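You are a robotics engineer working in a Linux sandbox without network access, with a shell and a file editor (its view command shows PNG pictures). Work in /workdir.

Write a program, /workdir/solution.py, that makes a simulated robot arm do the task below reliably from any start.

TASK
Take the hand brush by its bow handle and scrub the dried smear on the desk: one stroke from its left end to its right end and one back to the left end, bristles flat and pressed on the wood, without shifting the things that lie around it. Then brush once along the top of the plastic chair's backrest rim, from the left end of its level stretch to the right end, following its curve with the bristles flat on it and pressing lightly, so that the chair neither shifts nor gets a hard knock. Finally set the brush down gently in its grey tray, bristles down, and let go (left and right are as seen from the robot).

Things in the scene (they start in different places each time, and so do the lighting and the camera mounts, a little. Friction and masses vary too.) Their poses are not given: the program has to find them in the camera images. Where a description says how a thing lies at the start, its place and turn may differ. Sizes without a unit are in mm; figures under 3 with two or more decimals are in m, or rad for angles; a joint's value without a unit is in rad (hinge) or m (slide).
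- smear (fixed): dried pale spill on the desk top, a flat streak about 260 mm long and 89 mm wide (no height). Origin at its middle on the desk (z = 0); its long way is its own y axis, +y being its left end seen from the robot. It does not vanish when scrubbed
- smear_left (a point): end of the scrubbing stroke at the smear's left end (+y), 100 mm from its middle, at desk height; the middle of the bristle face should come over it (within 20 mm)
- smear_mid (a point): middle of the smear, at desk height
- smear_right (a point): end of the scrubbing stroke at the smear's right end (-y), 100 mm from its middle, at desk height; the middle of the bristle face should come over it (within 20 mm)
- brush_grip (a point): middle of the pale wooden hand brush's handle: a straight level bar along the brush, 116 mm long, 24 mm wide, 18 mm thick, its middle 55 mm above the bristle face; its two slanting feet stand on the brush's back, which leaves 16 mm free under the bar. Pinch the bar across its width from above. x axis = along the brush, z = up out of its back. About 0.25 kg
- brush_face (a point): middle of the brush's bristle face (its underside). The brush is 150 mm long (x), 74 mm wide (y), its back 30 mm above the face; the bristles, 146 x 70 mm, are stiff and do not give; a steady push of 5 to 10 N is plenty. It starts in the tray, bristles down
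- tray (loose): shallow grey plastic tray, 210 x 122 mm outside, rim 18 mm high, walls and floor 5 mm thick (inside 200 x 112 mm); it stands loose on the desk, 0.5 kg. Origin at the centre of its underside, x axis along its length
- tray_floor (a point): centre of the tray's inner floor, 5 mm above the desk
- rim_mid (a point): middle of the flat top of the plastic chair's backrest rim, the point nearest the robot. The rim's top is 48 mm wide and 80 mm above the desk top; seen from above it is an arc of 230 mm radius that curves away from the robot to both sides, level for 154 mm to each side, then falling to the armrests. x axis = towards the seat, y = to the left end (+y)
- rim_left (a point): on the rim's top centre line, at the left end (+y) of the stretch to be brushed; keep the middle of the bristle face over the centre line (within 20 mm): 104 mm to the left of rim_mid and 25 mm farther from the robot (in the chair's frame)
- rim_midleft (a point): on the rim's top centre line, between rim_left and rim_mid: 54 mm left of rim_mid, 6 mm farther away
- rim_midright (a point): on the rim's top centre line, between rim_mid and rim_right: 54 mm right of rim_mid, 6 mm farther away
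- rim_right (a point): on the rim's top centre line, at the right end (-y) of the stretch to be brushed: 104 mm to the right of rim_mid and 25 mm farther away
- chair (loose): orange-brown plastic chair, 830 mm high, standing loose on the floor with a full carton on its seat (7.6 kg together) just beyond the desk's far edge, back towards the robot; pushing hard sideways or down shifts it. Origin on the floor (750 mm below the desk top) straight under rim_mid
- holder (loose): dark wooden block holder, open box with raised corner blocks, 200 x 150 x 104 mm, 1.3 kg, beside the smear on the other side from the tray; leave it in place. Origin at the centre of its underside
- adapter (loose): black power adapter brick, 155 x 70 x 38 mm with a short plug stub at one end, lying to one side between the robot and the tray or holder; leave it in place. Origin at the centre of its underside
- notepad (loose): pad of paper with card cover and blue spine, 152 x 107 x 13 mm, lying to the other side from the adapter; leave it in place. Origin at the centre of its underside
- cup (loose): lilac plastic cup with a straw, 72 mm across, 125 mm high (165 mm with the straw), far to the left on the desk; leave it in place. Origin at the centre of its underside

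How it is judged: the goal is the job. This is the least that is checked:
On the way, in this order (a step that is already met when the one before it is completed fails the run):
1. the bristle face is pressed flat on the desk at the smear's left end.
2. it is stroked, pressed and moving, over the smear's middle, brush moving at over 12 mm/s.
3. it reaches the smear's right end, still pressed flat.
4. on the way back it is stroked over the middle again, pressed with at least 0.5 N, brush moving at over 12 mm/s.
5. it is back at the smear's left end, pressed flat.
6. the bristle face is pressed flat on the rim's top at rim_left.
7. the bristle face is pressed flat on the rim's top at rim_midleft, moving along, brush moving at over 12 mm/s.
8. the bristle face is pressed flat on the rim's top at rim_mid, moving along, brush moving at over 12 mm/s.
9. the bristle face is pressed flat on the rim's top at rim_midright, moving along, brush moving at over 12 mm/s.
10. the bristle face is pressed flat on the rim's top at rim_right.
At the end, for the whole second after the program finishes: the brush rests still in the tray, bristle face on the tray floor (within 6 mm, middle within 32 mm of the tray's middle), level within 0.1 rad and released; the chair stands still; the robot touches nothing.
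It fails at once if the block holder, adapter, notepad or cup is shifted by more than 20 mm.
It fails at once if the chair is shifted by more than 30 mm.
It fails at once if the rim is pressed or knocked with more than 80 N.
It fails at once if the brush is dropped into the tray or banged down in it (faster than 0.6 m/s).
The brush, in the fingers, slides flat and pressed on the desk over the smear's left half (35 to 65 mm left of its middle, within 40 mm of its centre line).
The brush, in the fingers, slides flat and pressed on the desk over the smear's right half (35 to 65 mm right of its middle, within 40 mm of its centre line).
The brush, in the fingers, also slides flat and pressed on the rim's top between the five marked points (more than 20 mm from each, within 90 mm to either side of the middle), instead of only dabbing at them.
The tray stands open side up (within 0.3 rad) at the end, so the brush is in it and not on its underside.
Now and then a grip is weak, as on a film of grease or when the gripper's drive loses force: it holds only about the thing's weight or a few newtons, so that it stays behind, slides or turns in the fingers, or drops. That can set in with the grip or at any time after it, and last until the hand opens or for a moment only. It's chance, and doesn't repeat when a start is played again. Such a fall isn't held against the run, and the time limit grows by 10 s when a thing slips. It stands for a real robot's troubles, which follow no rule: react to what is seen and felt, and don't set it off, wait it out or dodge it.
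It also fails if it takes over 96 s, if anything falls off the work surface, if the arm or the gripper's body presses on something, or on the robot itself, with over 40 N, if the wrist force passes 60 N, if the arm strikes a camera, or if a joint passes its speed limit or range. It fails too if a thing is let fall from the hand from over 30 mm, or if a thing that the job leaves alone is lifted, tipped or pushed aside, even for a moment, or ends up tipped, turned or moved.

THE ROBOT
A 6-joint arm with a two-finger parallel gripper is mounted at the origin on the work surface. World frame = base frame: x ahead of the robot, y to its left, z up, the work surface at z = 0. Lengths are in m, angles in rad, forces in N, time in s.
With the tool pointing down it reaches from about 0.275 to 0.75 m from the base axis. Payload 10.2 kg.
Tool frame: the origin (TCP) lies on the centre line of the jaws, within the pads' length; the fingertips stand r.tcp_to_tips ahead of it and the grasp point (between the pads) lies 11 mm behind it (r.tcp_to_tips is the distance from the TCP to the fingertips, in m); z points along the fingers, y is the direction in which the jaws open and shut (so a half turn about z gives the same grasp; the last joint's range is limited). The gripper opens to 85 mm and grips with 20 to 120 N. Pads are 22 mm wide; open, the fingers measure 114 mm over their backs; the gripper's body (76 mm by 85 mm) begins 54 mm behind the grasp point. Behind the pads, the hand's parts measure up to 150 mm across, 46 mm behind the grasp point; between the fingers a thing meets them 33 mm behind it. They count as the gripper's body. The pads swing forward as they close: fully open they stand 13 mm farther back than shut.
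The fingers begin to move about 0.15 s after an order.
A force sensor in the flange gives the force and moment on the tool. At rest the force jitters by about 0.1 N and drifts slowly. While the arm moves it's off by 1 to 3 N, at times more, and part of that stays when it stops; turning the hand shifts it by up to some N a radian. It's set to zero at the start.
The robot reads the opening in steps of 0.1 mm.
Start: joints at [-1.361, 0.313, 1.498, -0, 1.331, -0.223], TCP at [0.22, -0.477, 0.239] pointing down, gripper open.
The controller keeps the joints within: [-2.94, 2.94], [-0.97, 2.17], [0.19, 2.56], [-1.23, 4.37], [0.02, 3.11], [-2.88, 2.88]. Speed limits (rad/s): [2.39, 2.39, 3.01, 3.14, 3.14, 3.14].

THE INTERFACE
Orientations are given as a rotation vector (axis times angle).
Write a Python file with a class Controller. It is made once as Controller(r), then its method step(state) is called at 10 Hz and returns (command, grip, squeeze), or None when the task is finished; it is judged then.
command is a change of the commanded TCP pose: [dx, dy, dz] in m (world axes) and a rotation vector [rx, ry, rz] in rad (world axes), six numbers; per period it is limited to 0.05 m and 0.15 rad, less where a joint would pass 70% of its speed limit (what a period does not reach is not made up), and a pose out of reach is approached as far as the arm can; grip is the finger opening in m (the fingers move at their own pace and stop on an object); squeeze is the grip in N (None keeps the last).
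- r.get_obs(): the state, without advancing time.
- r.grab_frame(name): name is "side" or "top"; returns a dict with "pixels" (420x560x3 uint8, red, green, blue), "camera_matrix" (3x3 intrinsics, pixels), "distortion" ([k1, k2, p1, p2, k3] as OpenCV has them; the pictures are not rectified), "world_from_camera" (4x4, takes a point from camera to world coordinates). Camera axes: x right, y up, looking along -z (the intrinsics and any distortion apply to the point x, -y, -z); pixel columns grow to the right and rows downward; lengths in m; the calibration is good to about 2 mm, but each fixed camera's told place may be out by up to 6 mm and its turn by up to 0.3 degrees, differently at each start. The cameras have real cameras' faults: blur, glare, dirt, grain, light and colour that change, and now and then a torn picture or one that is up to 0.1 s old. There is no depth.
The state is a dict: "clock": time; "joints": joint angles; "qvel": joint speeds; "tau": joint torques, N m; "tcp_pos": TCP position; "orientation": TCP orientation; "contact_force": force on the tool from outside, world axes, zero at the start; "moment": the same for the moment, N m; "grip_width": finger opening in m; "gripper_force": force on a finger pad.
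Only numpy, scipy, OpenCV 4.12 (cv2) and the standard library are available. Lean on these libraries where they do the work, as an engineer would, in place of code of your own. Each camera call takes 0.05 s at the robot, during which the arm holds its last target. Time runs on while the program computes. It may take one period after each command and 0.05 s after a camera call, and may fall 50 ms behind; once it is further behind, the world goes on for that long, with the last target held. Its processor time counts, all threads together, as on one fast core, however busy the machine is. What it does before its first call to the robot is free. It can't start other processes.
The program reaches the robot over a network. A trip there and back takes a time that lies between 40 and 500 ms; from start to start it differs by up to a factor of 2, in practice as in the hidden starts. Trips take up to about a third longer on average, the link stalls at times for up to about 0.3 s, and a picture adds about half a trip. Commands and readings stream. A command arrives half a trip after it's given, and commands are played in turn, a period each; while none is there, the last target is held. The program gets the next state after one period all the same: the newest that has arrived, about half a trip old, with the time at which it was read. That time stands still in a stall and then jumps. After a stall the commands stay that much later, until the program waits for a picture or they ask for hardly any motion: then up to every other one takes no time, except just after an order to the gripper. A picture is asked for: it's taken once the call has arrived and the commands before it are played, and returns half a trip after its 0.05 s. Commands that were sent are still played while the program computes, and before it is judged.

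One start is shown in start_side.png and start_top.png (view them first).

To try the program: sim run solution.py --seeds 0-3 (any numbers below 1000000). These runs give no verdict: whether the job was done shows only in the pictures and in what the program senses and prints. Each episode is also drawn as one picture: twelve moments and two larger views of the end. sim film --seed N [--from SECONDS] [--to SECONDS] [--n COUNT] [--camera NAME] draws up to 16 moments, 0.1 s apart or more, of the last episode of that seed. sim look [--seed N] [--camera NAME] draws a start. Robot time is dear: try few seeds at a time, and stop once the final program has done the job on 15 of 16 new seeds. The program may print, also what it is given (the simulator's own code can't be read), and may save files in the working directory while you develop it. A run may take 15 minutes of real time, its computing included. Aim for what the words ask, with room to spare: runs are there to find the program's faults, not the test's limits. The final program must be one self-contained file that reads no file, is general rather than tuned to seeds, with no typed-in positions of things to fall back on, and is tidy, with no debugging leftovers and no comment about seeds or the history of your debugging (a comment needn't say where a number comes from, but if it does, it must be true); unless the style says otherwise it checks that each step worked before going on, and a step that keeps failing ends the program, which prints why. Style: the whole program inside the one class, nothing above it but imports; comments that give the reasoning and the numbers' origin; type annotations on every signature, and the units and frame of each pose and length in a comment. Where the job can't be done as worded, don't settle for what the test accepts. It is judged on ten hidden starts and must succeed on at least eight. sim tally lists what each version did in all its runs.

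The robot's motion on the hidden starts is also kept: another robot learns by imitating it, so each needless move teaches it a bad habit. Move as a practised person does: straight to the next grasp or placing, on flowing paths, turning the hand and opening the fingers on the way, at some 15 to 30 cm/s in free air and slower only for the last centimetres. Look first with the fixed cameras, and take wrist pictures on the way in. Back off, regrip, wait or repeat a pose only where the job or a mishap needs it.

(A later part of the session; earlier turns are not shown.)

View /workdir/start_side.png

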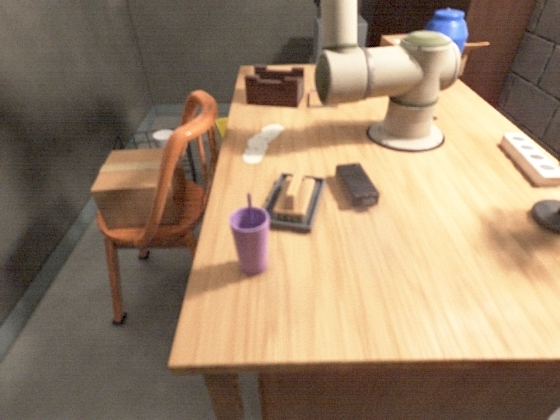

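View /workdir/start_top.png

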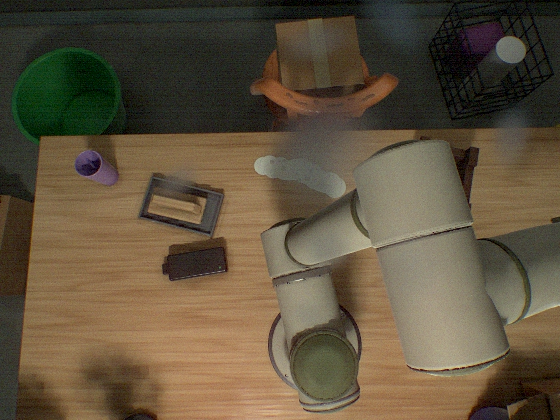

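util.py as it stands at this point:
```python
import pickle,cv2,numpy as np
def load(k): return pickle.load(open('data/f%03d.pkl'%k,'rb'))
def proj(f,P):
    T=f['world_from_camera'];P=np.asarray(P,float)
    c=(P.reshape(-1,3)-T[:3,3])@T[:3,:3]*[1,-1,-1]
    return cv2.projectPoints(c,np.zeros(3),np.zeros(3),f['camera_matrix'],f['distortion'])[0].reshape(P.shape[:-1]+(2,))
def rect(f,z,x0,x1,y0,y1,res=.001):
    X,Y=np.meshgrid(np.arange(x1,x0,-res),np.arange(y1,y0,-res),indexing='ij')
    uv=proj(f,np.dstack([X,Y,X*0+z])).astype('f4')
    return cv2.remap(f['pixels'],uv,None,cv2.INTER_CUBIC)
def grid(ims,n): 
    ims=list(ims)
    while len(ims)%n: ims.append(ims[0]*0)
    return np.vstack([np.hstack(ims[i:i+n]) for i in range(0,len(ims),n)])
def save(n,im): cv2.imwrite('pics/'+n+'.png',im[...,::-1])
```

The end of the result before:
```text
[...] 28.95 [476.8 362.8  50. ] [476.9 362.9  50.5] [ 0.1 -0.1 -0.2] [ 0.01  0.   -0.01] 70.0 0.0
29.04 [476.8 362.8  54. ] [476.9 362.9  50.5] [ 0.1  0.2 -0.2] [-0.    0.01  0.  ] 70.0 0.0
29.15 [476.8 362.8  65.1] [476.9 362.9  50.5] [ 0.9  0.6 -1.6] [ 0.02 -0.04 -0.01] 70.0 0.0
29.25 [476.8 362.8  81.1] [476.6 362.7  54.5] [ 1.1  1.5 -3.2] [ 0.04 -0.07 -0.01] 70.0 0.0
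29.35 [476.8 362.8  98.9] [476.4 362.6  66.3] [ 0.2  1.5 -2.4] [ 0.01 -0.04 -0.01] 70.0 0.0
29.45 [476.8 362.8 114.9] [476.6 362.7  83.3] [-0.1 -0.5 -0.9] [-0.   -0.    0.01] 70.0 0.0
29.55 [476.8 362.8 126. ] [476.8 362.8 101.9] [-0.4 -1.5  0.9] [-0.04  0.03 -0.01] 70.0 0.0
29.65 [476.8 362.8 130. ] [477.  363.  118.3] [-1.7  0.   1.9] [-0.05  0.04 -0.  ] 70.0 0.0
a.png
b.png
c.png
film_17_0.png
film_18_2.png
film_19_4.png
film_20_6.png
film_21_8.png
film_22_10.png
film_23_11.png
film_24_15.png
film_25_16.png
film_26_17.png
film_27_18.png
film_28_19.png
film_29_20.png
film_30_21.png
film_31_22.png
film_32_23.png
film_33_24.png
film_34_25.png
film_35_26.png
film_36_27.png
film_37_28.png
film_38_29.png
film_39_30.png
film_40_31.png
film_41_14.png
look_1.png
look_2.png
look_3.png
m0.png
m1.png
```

View /workdir/pics/film_41_14.png

```bash
cd /workdir; python3 -c "
from util import *
L,P=pickle.load(open('exp.pkl','rb'))
save('a',grid([p[i]['pixels'] for i in (0,1) for p in P],3))"
```

View /workdir/pics/a.png

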